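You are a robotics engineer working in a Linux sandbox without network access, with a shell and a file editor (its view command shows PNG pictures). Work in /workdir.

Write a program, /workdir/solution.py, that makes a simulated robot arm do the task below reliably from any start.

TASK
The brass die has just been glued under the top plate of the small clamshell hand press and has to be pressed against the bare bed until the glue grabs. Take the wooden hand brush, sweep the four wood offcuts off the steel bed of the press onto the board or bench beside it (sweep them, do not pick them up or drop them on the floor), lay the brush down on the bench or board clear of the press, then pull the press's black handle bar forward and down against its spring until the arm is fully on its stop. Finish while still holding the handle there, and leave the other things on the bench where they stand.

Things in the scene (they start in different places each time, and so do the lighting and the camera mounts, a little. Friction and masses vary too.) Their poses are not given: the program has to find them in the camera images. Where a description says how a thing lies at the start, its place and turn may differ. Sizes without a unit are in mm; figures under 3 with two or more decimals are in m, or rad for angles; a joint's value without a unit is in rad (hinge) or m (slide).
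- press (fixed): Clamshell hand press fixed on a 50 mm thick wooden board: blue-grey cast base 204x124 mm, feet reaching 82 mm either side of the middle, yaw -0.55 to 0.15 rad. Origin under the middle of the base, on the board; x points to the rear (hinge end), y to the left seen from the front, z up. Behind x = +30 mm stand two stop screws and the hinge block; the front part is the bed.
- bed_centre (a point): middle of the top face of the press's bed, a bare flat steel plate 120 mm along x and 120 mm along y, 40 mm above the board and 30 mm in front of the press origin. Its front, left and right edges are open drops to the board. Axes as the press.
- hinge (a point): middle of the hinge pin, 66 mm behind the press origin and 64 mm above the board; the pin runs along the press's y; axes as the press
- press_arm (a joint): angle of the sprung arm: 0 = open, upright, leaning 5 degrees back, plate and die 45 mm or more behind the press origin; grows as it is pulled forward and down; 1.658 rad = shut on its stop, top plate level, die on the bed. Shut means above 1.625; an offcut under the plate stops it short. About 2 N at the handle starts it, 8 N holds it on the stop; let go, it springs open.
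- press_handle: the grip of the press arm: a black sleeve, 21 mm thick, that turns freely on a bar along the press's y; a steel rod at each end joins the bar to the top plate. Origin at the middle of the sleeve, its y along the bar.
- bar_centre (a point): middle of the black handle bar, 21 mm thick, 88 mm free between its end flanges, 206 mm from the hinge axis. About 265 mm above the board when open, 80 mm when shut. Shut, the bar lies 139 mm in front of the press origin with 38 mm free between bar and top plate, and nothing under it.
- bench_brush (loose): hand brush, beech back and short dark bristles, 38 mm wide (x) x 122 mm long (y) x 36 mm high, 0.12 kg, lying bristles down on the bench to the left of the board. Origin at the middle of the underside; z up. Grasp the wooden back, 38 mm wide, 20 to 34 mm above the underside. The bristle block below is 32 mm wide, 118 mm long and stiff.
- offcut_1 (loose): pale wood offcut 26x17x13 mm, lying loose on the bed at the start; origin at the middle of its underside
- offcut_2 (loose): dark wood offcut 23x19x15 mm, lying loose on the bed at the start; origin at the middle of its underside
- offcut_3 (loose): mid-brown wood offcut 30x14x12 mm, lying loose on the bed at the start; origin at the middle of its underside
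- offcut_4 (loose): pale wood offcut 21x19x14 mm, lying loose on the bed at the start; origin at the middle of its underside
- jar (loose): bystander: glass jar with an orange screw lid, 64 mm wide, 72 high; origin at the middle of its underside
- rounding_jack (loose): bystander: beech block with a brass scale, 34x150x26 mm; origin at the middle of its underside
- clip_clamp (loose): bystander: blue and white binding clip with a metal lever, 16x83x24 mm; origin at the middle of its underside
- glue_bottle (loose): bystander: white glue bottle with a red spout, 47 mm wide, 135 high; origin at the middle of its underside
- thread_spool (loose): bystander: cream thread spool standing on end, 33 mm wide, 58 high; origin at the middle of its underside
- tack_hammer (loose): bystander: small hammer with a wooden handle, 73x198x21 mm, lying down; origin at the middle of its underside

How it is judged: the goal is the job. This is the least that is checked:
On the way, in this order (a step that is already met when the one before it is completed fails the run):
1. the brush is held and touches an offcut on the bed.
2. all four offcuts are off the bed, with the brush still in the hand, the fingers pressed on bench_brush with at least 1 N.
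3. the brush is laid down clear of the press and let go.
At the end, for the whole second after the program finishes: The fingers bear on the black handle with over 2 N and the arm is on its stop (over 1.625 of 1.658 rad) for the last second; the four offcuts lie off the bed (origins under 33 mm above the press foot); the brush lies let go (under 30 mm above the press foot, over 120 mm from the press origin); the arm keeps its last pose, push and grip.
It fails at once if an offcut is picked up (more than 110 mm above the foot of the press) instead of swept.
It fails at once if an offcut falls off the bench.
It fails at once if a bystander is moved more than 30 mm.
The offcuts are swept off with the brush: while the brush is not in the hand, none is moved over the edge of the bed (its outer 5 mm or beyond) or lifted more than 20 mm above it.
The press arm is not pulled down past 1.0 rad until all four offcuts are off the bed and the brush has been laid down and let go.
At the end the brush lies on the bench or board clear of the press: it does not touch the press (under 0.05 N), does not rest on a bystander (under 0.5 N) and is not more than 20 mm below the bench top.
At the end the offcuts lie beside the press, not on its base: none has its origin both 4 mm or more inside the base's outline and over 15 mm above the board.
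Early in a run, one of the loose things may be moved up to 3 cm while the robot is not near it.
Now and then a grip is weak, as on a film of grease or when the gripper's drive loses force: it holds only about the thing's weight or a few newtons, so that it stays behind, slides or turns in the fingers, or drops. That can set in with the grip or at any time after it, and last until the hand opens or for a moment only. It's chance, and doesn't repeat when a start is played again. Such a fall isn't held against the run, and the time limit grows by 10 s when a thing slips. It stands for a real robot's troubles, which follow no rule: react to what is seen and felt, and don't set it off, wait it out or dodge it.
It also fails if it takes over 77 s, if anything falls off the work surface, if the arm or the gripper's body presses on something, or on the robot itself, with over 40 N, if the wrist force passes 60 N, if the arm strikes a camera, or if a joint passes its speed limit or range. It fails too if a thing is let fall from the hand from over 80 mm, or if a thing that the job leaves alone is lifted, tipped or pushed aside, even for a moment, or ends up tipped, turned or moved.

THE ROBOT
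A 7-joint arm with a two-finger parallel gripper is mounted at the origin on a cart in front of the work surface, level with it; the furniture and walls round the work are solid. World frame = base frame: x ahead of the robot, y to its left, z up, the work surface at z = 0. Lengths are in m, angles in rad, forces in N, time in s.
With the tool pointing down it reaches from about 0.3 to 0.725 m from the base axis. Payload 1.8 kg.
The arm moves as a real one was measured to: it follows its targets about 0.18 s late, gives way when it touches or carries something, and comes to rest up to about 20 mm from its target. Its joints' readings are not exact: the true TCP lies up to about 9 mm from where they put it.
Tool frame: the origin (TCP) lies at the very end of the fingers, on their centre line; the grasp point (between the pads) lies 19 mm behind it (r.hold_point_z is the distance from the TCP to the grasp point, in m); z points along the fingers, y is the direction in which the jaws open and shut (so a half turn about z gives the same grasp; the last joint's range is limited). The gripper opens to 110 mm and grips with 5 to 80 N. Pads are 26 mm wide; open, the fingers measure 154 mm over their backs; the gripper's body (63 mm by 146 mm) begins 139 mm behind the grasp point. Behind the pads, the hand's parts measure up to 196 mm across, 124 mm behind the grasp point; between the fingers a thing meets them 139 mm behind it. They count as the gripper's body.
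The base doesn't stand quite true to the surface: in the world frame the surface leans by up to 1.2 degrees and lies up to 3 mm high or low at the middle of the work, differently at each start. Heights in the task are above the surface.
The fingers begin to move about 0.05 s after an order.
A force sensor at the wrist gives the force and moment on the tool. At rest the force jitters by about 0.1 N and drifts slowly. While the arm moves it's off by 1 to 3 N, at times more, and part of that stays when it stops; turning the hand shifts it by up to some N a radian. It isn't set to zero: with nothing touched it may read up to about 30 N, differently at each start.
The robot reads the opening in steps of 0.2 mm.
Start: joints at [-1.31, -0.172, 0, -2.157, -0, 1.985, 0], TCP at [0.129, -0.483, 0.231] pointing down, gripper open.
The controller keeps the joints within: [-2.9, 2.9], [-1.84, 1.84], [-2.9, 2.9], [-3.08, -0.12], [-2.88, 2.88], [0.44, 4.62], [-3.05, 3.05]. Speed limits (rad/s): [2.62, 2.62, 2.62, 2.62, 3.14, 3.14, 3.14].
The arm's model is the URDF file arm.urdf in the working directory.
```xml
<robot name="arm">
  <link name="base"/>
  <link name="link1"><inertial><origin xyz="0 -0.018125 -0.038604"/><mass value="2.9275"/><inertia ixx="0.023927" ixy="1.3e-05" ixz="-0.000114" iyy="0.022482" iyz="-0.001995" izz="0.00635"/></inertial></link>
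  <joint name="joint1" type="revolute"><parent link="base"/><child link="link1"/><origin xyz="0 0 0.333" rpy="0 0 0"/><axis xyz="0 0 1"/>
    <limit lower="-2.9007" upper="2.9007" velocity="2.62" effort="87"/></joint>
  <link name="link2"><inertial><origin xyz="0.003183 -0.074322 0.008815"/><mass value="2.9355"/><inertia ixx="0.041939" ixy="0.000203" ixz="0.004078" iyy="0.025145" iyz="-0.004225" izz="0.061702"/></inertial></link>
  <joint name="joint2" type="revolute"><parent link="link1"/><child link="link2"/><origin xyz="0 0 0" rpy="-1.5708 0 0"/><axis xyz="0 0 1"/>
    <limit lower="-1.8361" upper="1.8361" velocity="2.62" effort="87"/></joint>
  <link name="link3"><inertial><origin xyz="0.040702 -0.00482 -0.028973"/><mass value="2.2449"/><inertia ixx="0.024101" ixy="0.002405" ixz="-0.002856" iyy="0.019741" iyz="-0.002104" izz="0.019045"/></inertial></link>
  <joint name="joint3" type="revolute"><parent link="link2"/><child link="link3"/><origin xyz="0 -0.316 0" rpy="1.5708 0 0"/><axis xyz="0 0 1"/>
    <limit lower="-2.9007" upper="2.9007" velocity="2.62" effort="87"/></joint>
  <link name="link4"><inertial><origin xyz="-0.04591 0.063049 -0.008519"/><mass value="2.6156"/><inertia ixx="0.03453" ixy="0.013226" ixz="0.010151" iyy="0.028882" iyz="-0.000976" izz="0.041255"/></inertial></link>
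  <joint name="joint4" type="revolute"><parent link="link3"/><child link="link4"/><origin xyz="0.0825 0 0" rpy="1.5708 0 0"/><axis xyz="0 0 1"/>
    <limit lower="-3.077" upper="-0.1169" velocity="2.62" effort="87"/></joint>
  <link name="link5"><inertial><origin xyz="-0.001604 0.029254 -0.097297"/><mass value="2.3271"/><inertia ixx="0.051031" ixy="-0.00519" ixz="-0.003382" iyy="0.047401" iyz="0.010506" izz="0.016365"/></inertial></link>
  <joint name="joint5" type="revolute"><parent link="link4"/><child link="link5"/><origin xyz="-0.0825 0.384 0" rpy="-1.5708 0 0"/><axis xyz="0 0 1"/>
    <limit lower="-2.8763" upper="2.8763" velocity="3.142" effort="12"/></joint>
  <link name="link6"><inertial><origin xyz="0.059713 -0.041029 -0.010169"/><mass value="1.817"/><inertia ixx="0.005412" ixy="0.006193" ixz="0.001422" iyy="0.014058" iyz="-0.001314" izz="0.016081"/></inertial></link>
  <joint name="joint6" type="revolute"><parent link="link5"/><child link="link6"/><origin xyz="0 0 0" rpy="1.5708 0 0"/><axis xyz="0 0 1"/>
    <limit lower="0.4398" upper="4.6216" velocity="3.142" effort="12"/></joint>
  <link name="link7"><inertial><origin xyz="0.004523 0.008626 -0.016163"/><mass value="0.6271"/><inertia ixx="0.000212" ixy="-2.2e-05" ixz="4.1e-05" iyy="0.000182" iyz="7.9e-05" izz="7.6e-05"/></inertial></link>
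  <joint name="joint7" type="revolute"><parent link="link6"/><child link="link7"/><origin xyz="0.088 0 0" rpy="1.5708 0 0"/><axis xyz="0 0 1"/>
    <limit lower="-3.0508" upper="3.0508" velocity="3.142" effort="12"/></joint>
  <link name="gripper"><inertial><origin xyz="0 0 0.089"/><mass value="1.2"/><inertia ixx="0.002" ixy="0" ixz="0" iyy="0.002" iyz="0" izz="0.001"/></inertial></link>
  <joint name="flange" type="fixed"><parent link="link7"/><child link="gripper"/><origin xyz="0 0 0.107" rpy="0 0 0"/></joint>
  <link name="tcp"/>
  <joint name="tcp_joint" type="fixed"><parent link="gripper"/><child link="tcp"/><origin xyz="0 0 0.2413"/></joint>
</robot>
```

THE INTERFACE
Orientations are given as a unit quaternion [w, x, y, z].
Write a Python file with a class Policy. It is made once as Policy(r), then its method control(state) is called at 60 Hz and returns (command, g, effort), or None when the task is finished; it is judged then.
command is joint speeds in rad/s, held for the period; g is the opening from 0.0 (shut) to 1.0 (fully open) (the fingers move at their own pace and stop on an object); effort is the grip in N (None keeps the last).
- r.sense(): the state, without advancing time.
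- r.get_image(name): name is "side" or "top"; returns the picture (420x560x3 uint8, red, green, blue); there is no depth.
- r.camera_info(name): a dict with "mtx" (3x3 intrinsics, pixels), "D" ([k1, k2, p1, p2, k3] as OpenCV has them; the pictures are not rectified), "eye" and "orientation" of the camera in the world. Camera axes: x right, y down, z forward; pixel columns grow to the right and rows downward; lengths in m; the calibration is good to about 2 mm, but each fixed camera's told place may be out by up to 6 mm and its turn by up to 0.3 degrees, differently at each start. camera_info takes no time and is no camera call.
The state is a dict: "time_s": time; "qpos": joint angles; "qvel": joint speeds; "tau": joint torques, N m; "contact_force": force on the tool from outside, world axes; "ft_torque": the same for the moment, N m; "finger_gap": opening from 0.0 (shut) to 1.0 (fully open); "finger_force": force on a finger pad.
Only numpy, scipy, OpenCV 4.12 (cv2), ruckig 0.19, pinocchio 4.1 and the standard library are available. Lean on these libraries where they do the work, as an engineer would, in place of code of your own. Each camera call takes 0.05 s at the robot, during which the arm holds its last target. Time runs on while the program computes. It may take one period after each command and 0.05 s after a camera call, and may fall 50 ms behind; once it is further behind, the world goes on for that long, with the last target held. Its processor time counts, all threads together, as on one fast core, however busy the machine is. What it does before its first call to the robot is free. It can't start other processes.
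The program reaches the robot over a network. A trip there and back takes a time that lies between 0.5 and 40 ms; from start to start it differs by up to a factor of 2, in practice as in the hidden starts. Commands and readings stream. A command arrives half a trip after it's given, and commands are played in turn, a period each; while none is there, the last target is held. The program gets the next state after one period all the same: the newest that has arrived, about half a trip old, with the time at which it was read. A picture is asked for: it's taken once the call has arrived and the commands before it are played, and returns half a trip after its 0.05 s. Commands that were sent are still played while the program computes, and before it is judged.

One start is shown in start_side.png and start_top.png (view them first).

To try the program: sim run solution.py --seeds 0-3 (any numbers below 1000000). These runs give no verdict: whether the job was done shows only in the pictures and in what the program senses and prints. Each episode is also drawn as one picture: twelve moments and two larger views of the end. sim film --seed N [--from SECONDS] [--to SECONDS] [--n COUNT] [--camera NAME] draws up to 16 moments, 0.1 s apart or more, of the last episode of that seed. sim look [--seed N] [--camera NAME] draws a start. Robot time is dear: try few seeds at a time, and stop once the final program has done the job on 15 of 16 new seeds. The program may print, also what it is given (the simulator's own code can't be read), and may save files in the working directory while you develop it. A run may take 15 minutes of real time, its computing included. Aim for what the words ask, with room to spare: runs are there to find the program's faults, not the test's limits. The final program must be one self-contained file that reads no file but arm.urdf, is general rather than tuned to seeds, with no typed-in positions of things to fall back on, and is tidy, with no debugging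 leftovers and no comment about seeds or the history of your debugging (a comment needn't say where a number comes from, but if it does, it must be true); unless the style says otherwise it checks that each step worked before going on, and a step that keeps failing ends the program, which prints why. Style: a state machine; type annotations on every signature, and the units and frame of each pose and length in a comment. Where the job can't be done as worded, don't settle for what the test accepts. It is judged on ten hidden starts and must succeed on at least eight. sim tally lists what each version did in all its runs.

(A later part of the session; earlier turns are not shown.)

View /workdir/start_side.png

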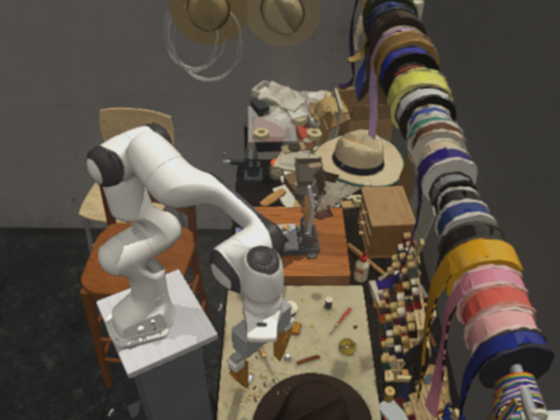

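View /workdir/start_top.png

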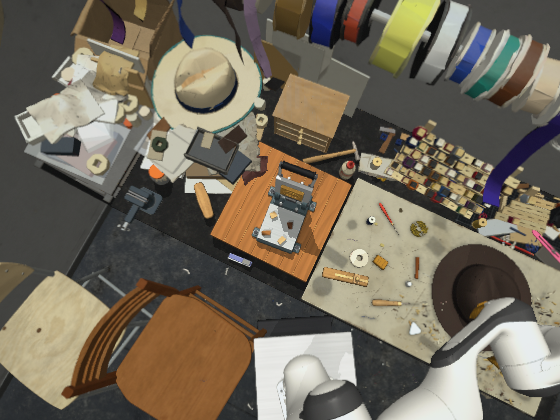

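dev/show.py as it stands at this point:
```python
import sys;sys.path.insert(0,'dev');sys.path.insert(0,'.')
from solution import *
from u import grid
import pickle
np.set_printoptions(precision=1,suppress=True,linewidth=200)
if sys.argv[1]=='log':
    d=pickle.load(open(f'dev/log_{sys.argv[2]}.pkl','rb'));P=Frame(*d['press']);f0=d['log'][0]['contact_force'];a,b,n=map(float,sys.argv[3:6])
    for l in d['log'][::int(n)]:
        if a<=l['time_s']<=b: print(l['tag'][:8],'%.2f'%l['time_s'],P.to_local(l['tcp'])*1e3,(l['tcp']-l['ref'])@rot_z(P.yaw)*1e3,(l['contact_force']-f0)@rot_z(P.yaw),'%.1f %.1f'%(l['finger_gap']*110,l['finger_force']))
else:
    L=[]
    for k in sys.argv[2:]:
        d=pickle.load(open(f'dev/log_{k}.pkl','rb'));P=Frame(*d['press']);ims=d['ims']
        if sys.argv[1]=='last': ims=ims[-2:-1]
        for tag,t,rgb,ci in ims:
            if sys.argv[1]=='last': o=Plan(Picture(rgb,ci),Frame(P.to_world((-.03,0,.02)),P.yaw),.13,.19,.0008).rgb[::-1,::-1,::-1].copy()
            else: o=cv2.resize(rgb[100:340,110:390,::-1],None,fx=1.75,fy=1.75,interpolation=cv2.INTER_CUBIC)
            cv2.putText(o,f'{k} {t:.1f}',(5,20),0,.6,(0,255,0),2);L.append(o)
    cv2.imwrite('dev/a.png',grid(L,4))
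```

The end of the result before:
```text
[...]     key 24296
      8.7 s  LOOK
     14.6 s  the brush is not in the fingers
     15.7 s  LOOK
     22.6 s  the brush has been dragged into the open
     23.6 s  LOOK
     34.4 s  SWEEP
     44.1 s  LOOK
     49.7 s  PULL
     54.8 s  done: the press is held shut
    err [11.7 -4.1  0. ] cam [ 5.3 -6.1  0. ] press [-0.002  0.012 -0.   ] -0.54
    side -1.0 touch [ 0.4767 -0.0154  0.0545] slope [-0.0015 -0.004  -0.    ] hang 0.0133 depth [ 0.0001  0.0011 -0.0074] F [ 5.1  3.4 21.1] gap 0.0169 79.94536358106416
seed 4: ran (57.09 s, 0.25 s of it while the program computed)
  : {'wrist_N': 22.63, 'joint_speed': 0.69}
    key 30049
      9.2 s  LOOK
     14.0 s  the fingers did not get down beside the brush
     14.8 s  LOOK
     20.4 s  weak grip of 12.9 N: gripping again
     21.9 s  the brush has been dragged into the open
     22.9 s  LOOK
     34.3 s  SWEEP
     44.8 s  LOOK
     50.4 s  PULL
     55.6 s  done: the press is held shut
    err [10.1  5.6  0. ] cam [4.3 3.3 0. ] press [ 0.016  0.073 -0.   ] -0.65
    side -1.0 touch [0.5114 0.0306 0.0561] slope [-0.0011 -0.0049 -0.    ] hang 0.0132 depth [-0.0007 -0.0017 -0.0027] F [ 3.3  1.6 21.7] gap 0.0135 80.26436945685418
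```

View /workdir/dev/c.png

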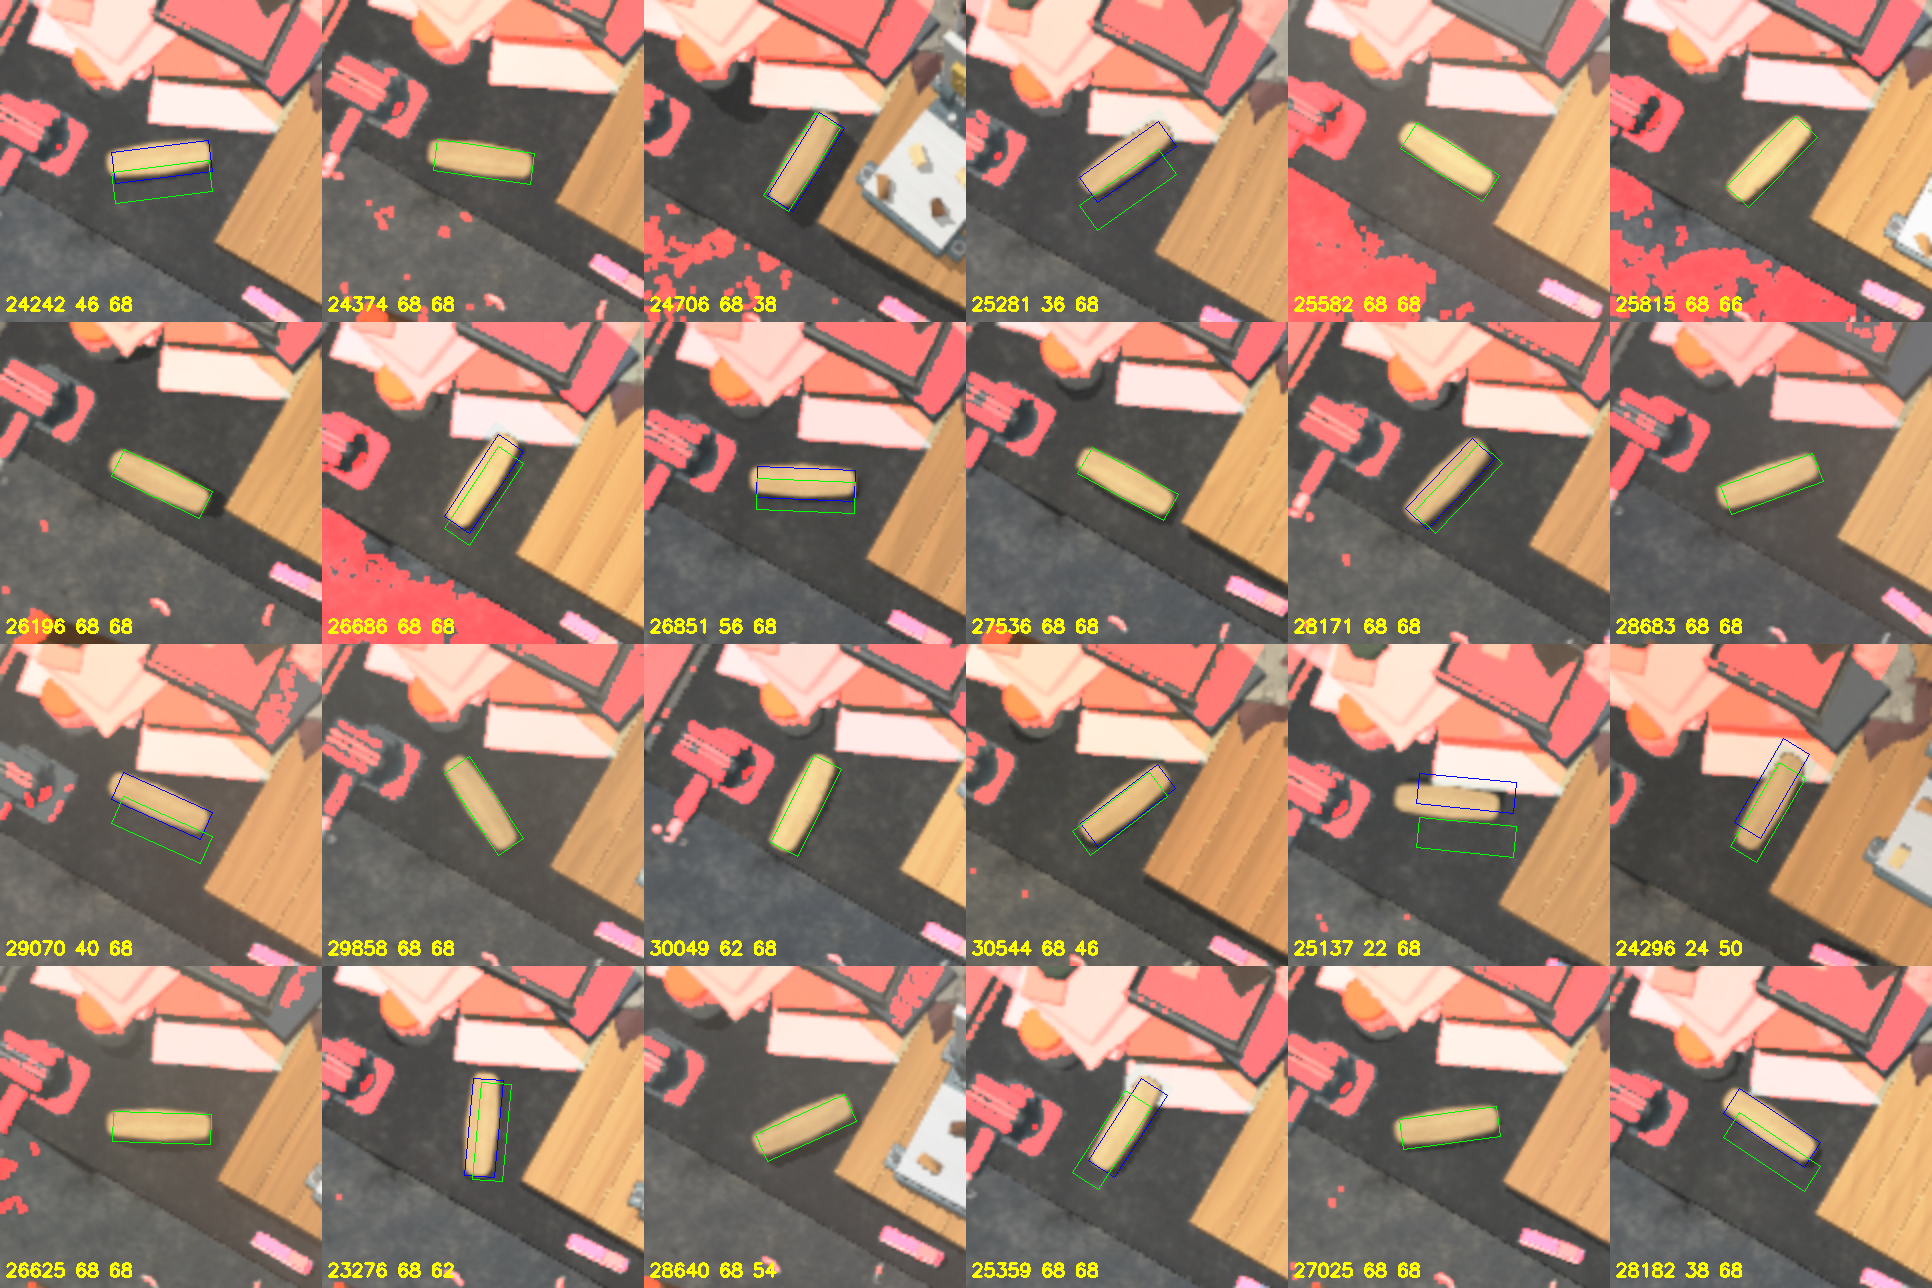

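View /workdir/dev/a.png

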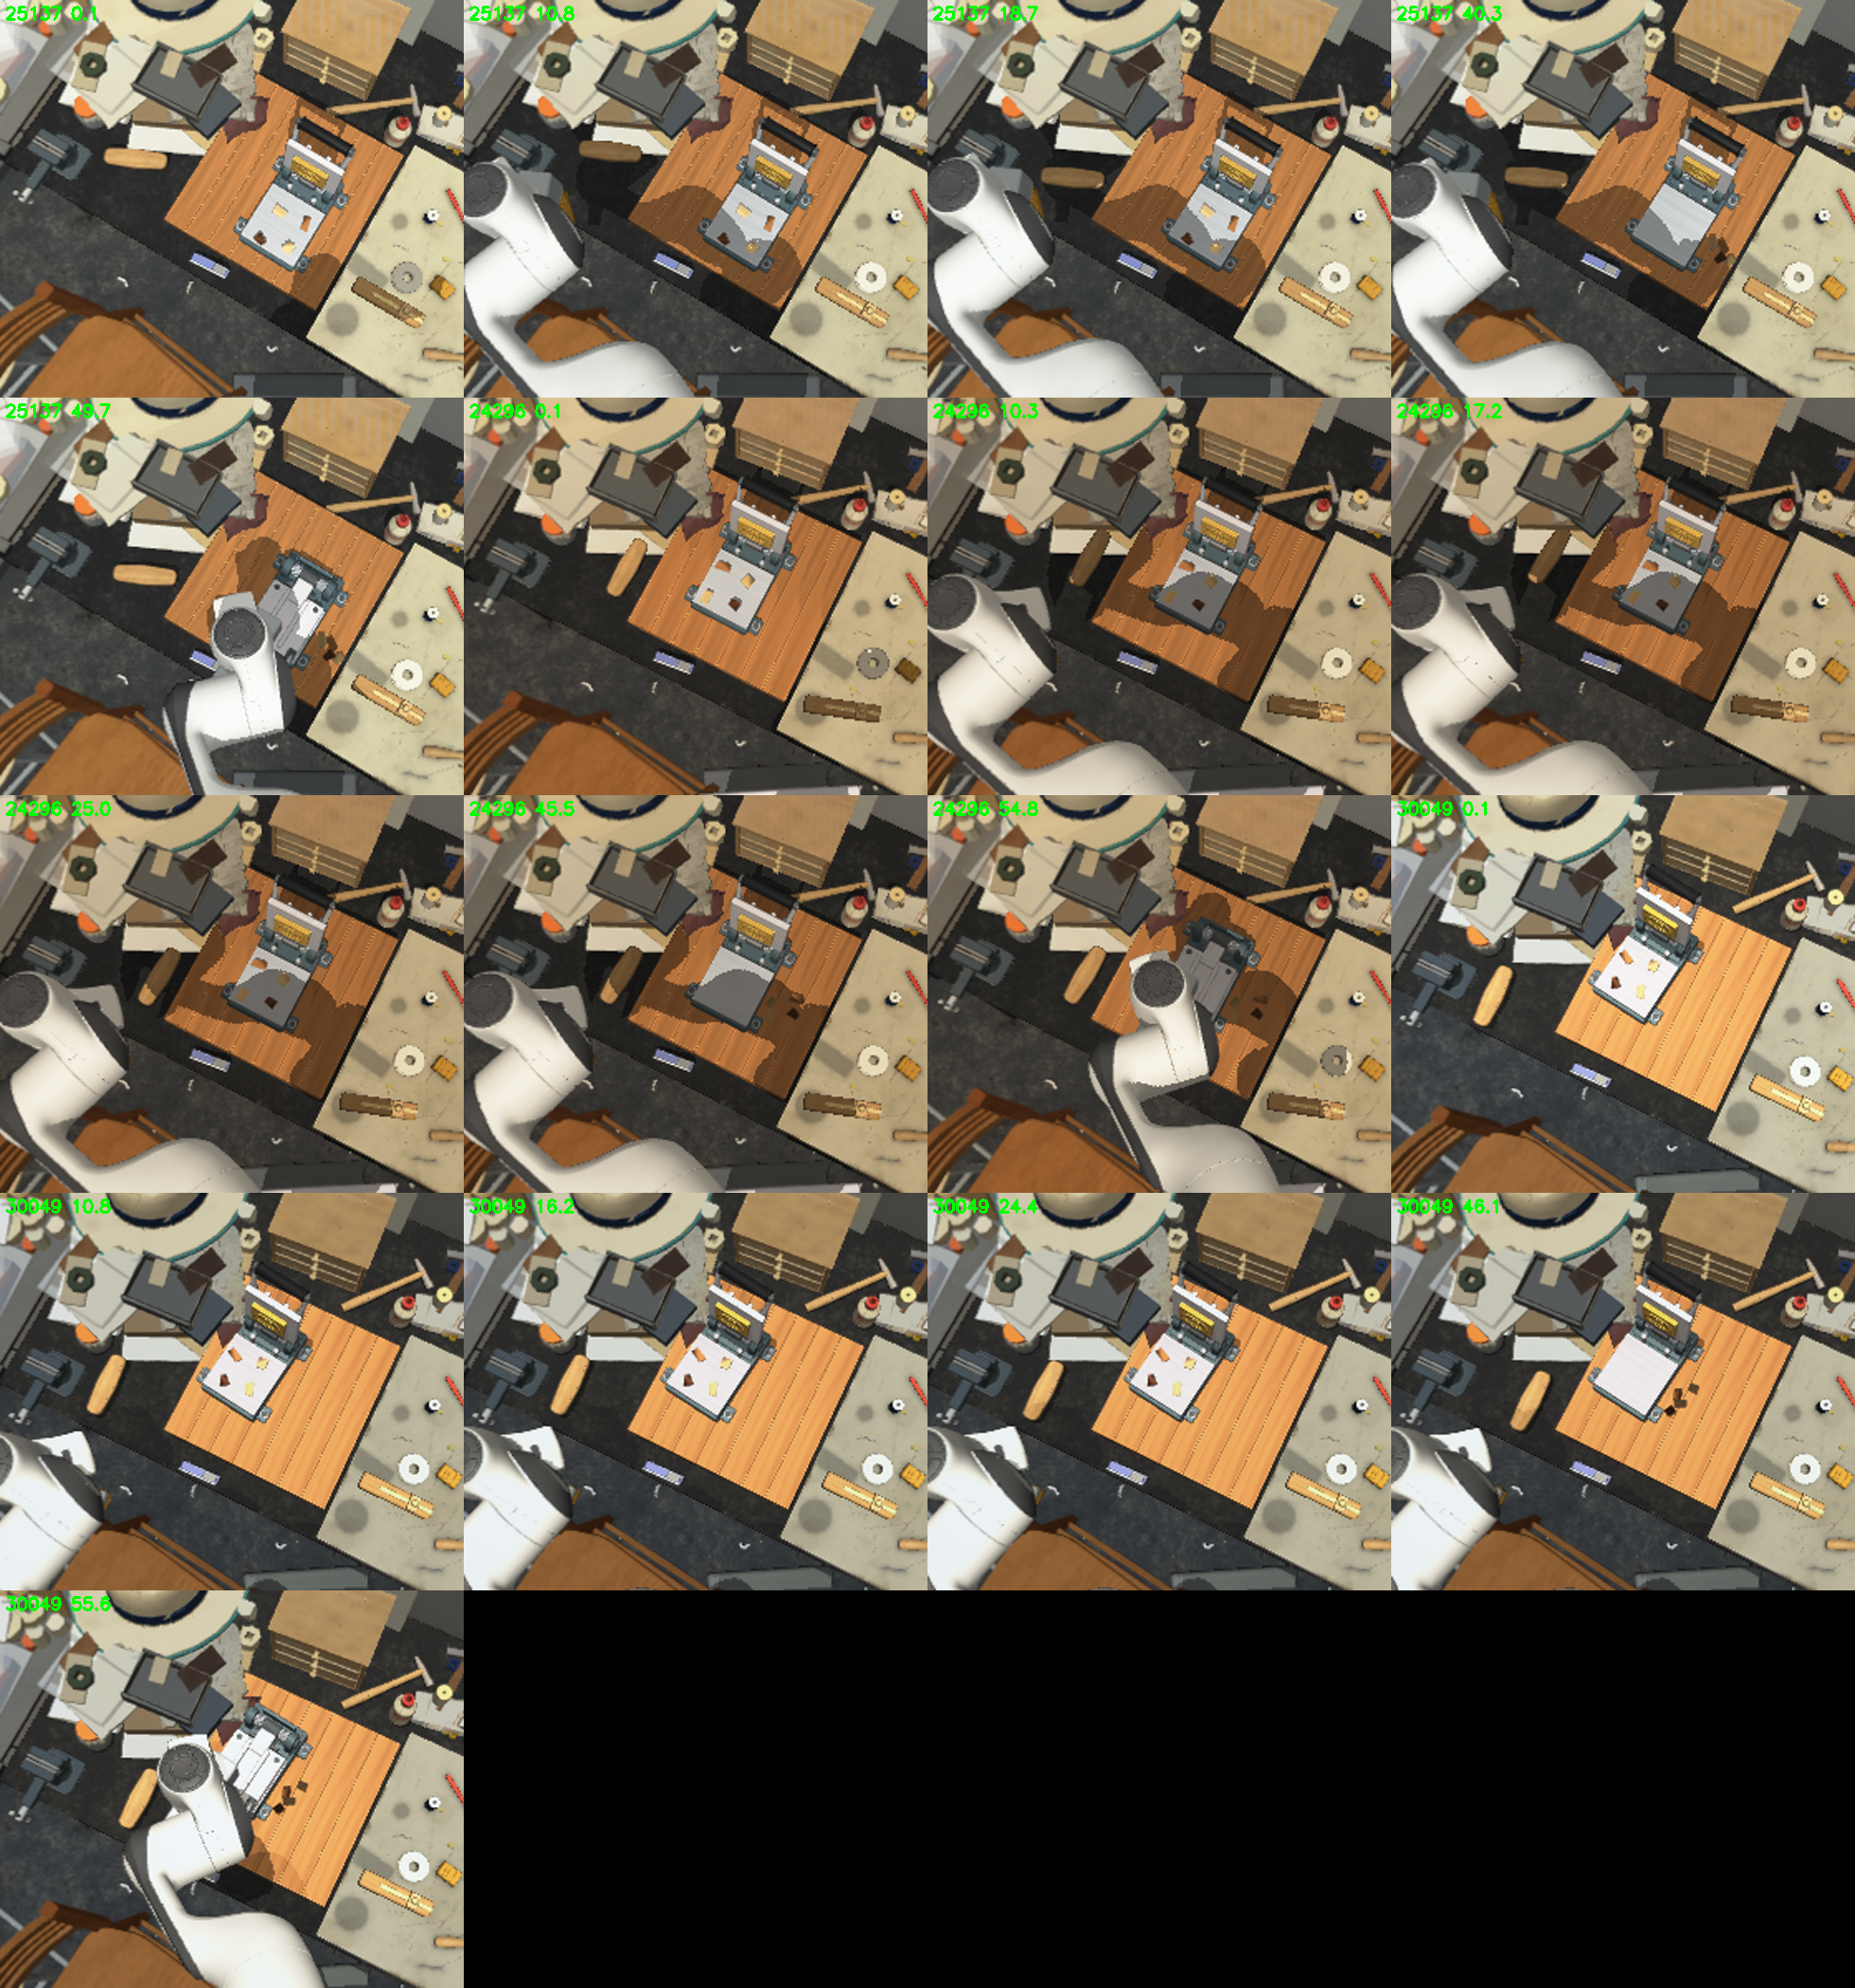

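```bash
cd /workdir; python3 dev/show.py log 24296 12.4 14.8 12;echo; python3 dev/show.py log 24296 18.5 23 12; echo; python3 dev/show.py log 25137 12.4 17 12
```

```text
FREE_BRU 12.48 [-45.7 230.7  31.1] [ 0.2 -0.1 -1.9] [ 0.   0.5 -0.9] 64.1 0.0
FREE_BRU 12.68 [-45.2 231.3  33.5] [0.8 0.6 1.2] [-0.   0.4 -0.1] 64.1 0.0
FREE_BRU 12.88 [-46.  230.8  27.6] [-0.  -0.   2.5] [-0.4 -0.4  0.5] 64.1 0.0
FREE_BRU 13.08 [-45.8 231.2  16.2] [0.2 0.5 1.1] [ 0.2 -0.8  0.3] 64.1 0.0
FREE_BRU 13.28 [-45.9 231.2   5.7] [0.  0.4 0.6] [ 0.7 -0.3 -0.3] 64.1 0.0
FREE_BRU 13.48 [-45.8 231.   -3.4] [0.2 0.2 1.5] [ 0.6  0.3 -0.2] 64.1 0.0
FREE_BRU 13.68 [-46.1 230.6 -13.7] [-0.2 -0.2  1.2] [1.2 1.3 3.8] 64.1 2.4
FREE_BRU 13.88 [-45.9 234.4 -17.1] [0.  3.6 7.5] [-0.2  1.7  4.1] 63.9 2.1
FREE_BRU 14.08 [-45.8 235.5 -18.6] [-0.1  0.1 -0.4] [ 0.3 -0.5  0.4] 59.1 0.0
FREE_BRU 14.28 [-44.3 237.8 -12.6] [1.5 2.4 5.6] [-1.   0.9  1.2] 15.9 30.1
FREE_BRU 14.48 [-43.9 238.6 -11.7] [1.9 3.2 6.6] [0.3 1.7 1.3] 14.6 38.4
FREE_BRU 14.68 [-43.9 238.8 -11.5] [1.9 3.4 6.7] [0.5 0.7 0.2] 16.1 19.2

FREE_BRU 18.58 [-75.  238.6  89.6] [-1.5 -0.9  0.8] [ 1.3 -0.1 -2.2] 64.1 0.0
FREE_BRU 18.78 [-63.9 241.   83.4] [-0.6 -0.5  1.3] [ 0.4 -0.1  0.8] 64.1 0.0
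FREE_BRU 18.98 [-63.6 241.4  62.6] [-0.5 -0.1  3.5] [-0.2  1.8 -0.4] 64.1 0.0
FREE_BRU 19.18 [-63.2 241.3  34.6] [-0.1 -0.2 -1.6] [ 0.4  0.8 -1.8] 64.1 0.0
FREE_BRU 19.38 [-62.5 241.7  31.9] [ 0.6  0.2 -1.1] [-0.1 -0.1 -0.6] 64.1 0.0
FREE_BRU 19.58 [-62.2 242.   33.2] [0.9 0.5 1.6] [ 1.3  0.1 -0.1] 64.1 0.0
FREE_BRU 19.78 [-62.9 241.4  25.7] [ 0.2 -0.1  2.2] [0.3 0.3 0.6] 64.1 0.0
FREE_BRU 19.98 [-62.8 241.9  14.2] [0.3 0.4 0.8] [-0.4 -0.3 -0.3] 64.1 0.0
FREE_BRU 20.18 [-63.  241.8   4.2] [0.1 0.3 0.8] [-0.2 -1.3  0. ] 64.1 0.0
FREE_BRU 20.38 [-62.9 241.4  -5.1] [ 0.2 -0.1  1.5] [ 0.5  0.7 -0.1] 64.1 0.0
FREE_BRU 20.58 [-63.4 240.9 -15.6] [-0.3 -0.6  1. ] [-0.1  0.7 -0.2] 64.1 0.0
FREE_BRU 20.78 [-63.6 241.  -24.7] [-0.4 -0.5  1.1] [-0.   1.7  2.4] 63.9 1.6
FREE_BRU 20.98 [-63.7 242.3 -25.7] [-0.6  0.8  2.8] [-0.1  1.   1.3] 64.1 0.7
FREE_BRU 21.18 [-63.7 242.3 -25.8] [-0.6  0.8  2.7] [0.1 0.1 0.5] 36.0 28.7
FREE_BRU 21.38 [-63.7 242.3 -25.7] [-0.6  0.8  2.7] [ 0.4  0.2 -0.1] 35.8 28.6
FREE_BRU 21.58 [-63.8 242.3 -25.8] [0.4 1.4 2.5] [0.4 0.7 1.3] 35.8 28.8
FREE_BRU 21.78 [-68.7 238.6 -25.9] [5.2 3.4 1.7] [1.7 0.2 2.7] 35.8 28.8
FREE_BRU 21.98 [-87.4 227.4 -26.2] [2.3 1.8 0.2] [ 0.  -0.5  0.9] 35.8 28.7
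FREE_BRU 22.18 [-100.   221.8  -24.4] [0.3 2.4 1.2] [ 1.5  3.4 -0. ] 35.8 32.1
FREE_BRU 22.38 [-102.   220.4  -25. ] [-0.2  1.9  0.5] [ 1.  -1.2 -0.8] 35.8 28.6
FREE_BRU 22.58 [-104.8  222.8  -24.2] [-3.1  4.4  1.2] [0.9 2.5 0.8] 35.8 28.5
FREE_BRU 22.78 [-105.6  219.2  -19.3] [-3.8  0.7  6.1] [0.7 1.4 1.7] 49.4 0.2
FREE_BRU 22.98 [-106.7  216.8  -24.8] [-4.9 -1.7 -6.6] [ 0.2 -0.1 -1.1] 49.9 0.0

FREE_BRU 12.47 [-40.5 325.5  72.3] [-1.   0.3  4.3] [0.6 0.6 1.9] 64.1 0.0
FREE_BRU 12.67 [-40.2 325.5  41.8] [-0.7  0.4  0.6] [ 0.1  1.  -2.8] 64.1 0.0
FREE_BRU 12.87 [-39.3 325.2  29.3] [ 0.2  0.  -3.7] [0.7 0.2 0.1] 64.1 0.0
FREE_BRU 13.07 [-38.5 326.7  34.2] [1.  1.5 1.2] [0.  0.5 0.8] 64.1 0.0
FREE_BRU 13.27 [-38.9 326.   32.5] [0.7 0.8 2.3] [0.6 0.7 1.1] 64.1 0.0
FREE_BRU 13.47 [-40.1 325.1  22.2] [-0.5 -0.1  1.3] [ 0.1 -0.2 -0.7] 64.1 0.0
FREE_BRU 13.67 [-40.4 326.1  11.4] [-0.9  0.9  0.5] [-0.  -0.   0.5] 64.1 0.0
FREE_BRU 13.87 [-39.2 325.3   2.1] [0.3 0.2 1.2] [0.2 0.  0.3] 64.1 0.0
FREE_BRU 14.07 [-39.8 325.3  -7.7] [-0.2  0.1  1.4] [-0.  -0.4  1.1] 64.1 0.0
FREE_BRU 14.27 [-40.7 324.9 -18.4] [-1.2 -0.2  0.7] [-0.1  0.3  0. ] 64.1 0.0
FREE_BRU 14.47 [-40.5 324.  -27.9] [-1.  -1.2  0. ] [-0.2 -1.1  5.1] 64.1 3.4
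FREE_BRU 14.67 [-39.7 325.  -27.2] [-0.2 -0.1  2.7] [-0.   0.3  0.7] 64.1 0.1
FREE_BRU 14.87 [-39.5 325.  -27.3] [ 0.  -0.1  2.6] [-0.2 -0.2  2.6] 37.9 27.9
FREE_BRU 15.07 [-39.5 325.  -27.3] [-0.  -0.1  2.6] [-0.2 -0.3  2.4] 37.9 27.9
FREE_BRU 15.27 [-39.5 325.  -27.3] [1.3 0.6 2.5] [0.4 0.4 2.3] 37.9 27.8
FREE_BRU 15.47 [-45.3 322.2 -27.3] [5.9 4.1 1.9] [1.4 0.2 1.8] 37.9 27.7
FREE_BRU 15.67 [-65.4 310.7 -27.5] [3.2 3.  0.6] [0.8 1.1 0.6] 37.9 27.6
FREE_BRU 15.87 [-83.7 298.9 -27.7] [-1.1 -0.3 -0.6] [-0.4 -0.3  1.7] 37.9 27.5
FREE_BRU 16.07 [-87.3 295.4 -27.6] [-0.7 -1.3 -0.6] [-1.  -0.8 -1.4] 37.8 27.3
FREE_BRU 16.27 [-82.5 295.9 -27.1] [ 4.  -0.8 -0.2] [-2.8 -0.3  5.7] 37.8 27.7
FREE_BRU 16.47 [-89.5 295.5 -21.9] [-2.9 -1.2  5. ] [-0.1  1.7  1. ] 46.8 0.1
FREE_BRU 16.67 [-80.4 292.3 -25.6] [ 6.2 -4.4 -0.3] [ 1.2 -1.1 -0.1] 49.9 0.0
FREE_BRU 16.87 [-86.8 294.7 -17.3] [ -0.3  -2.  -12.7] [ 0.   0.4 -2.5] 49.9 0.0
```

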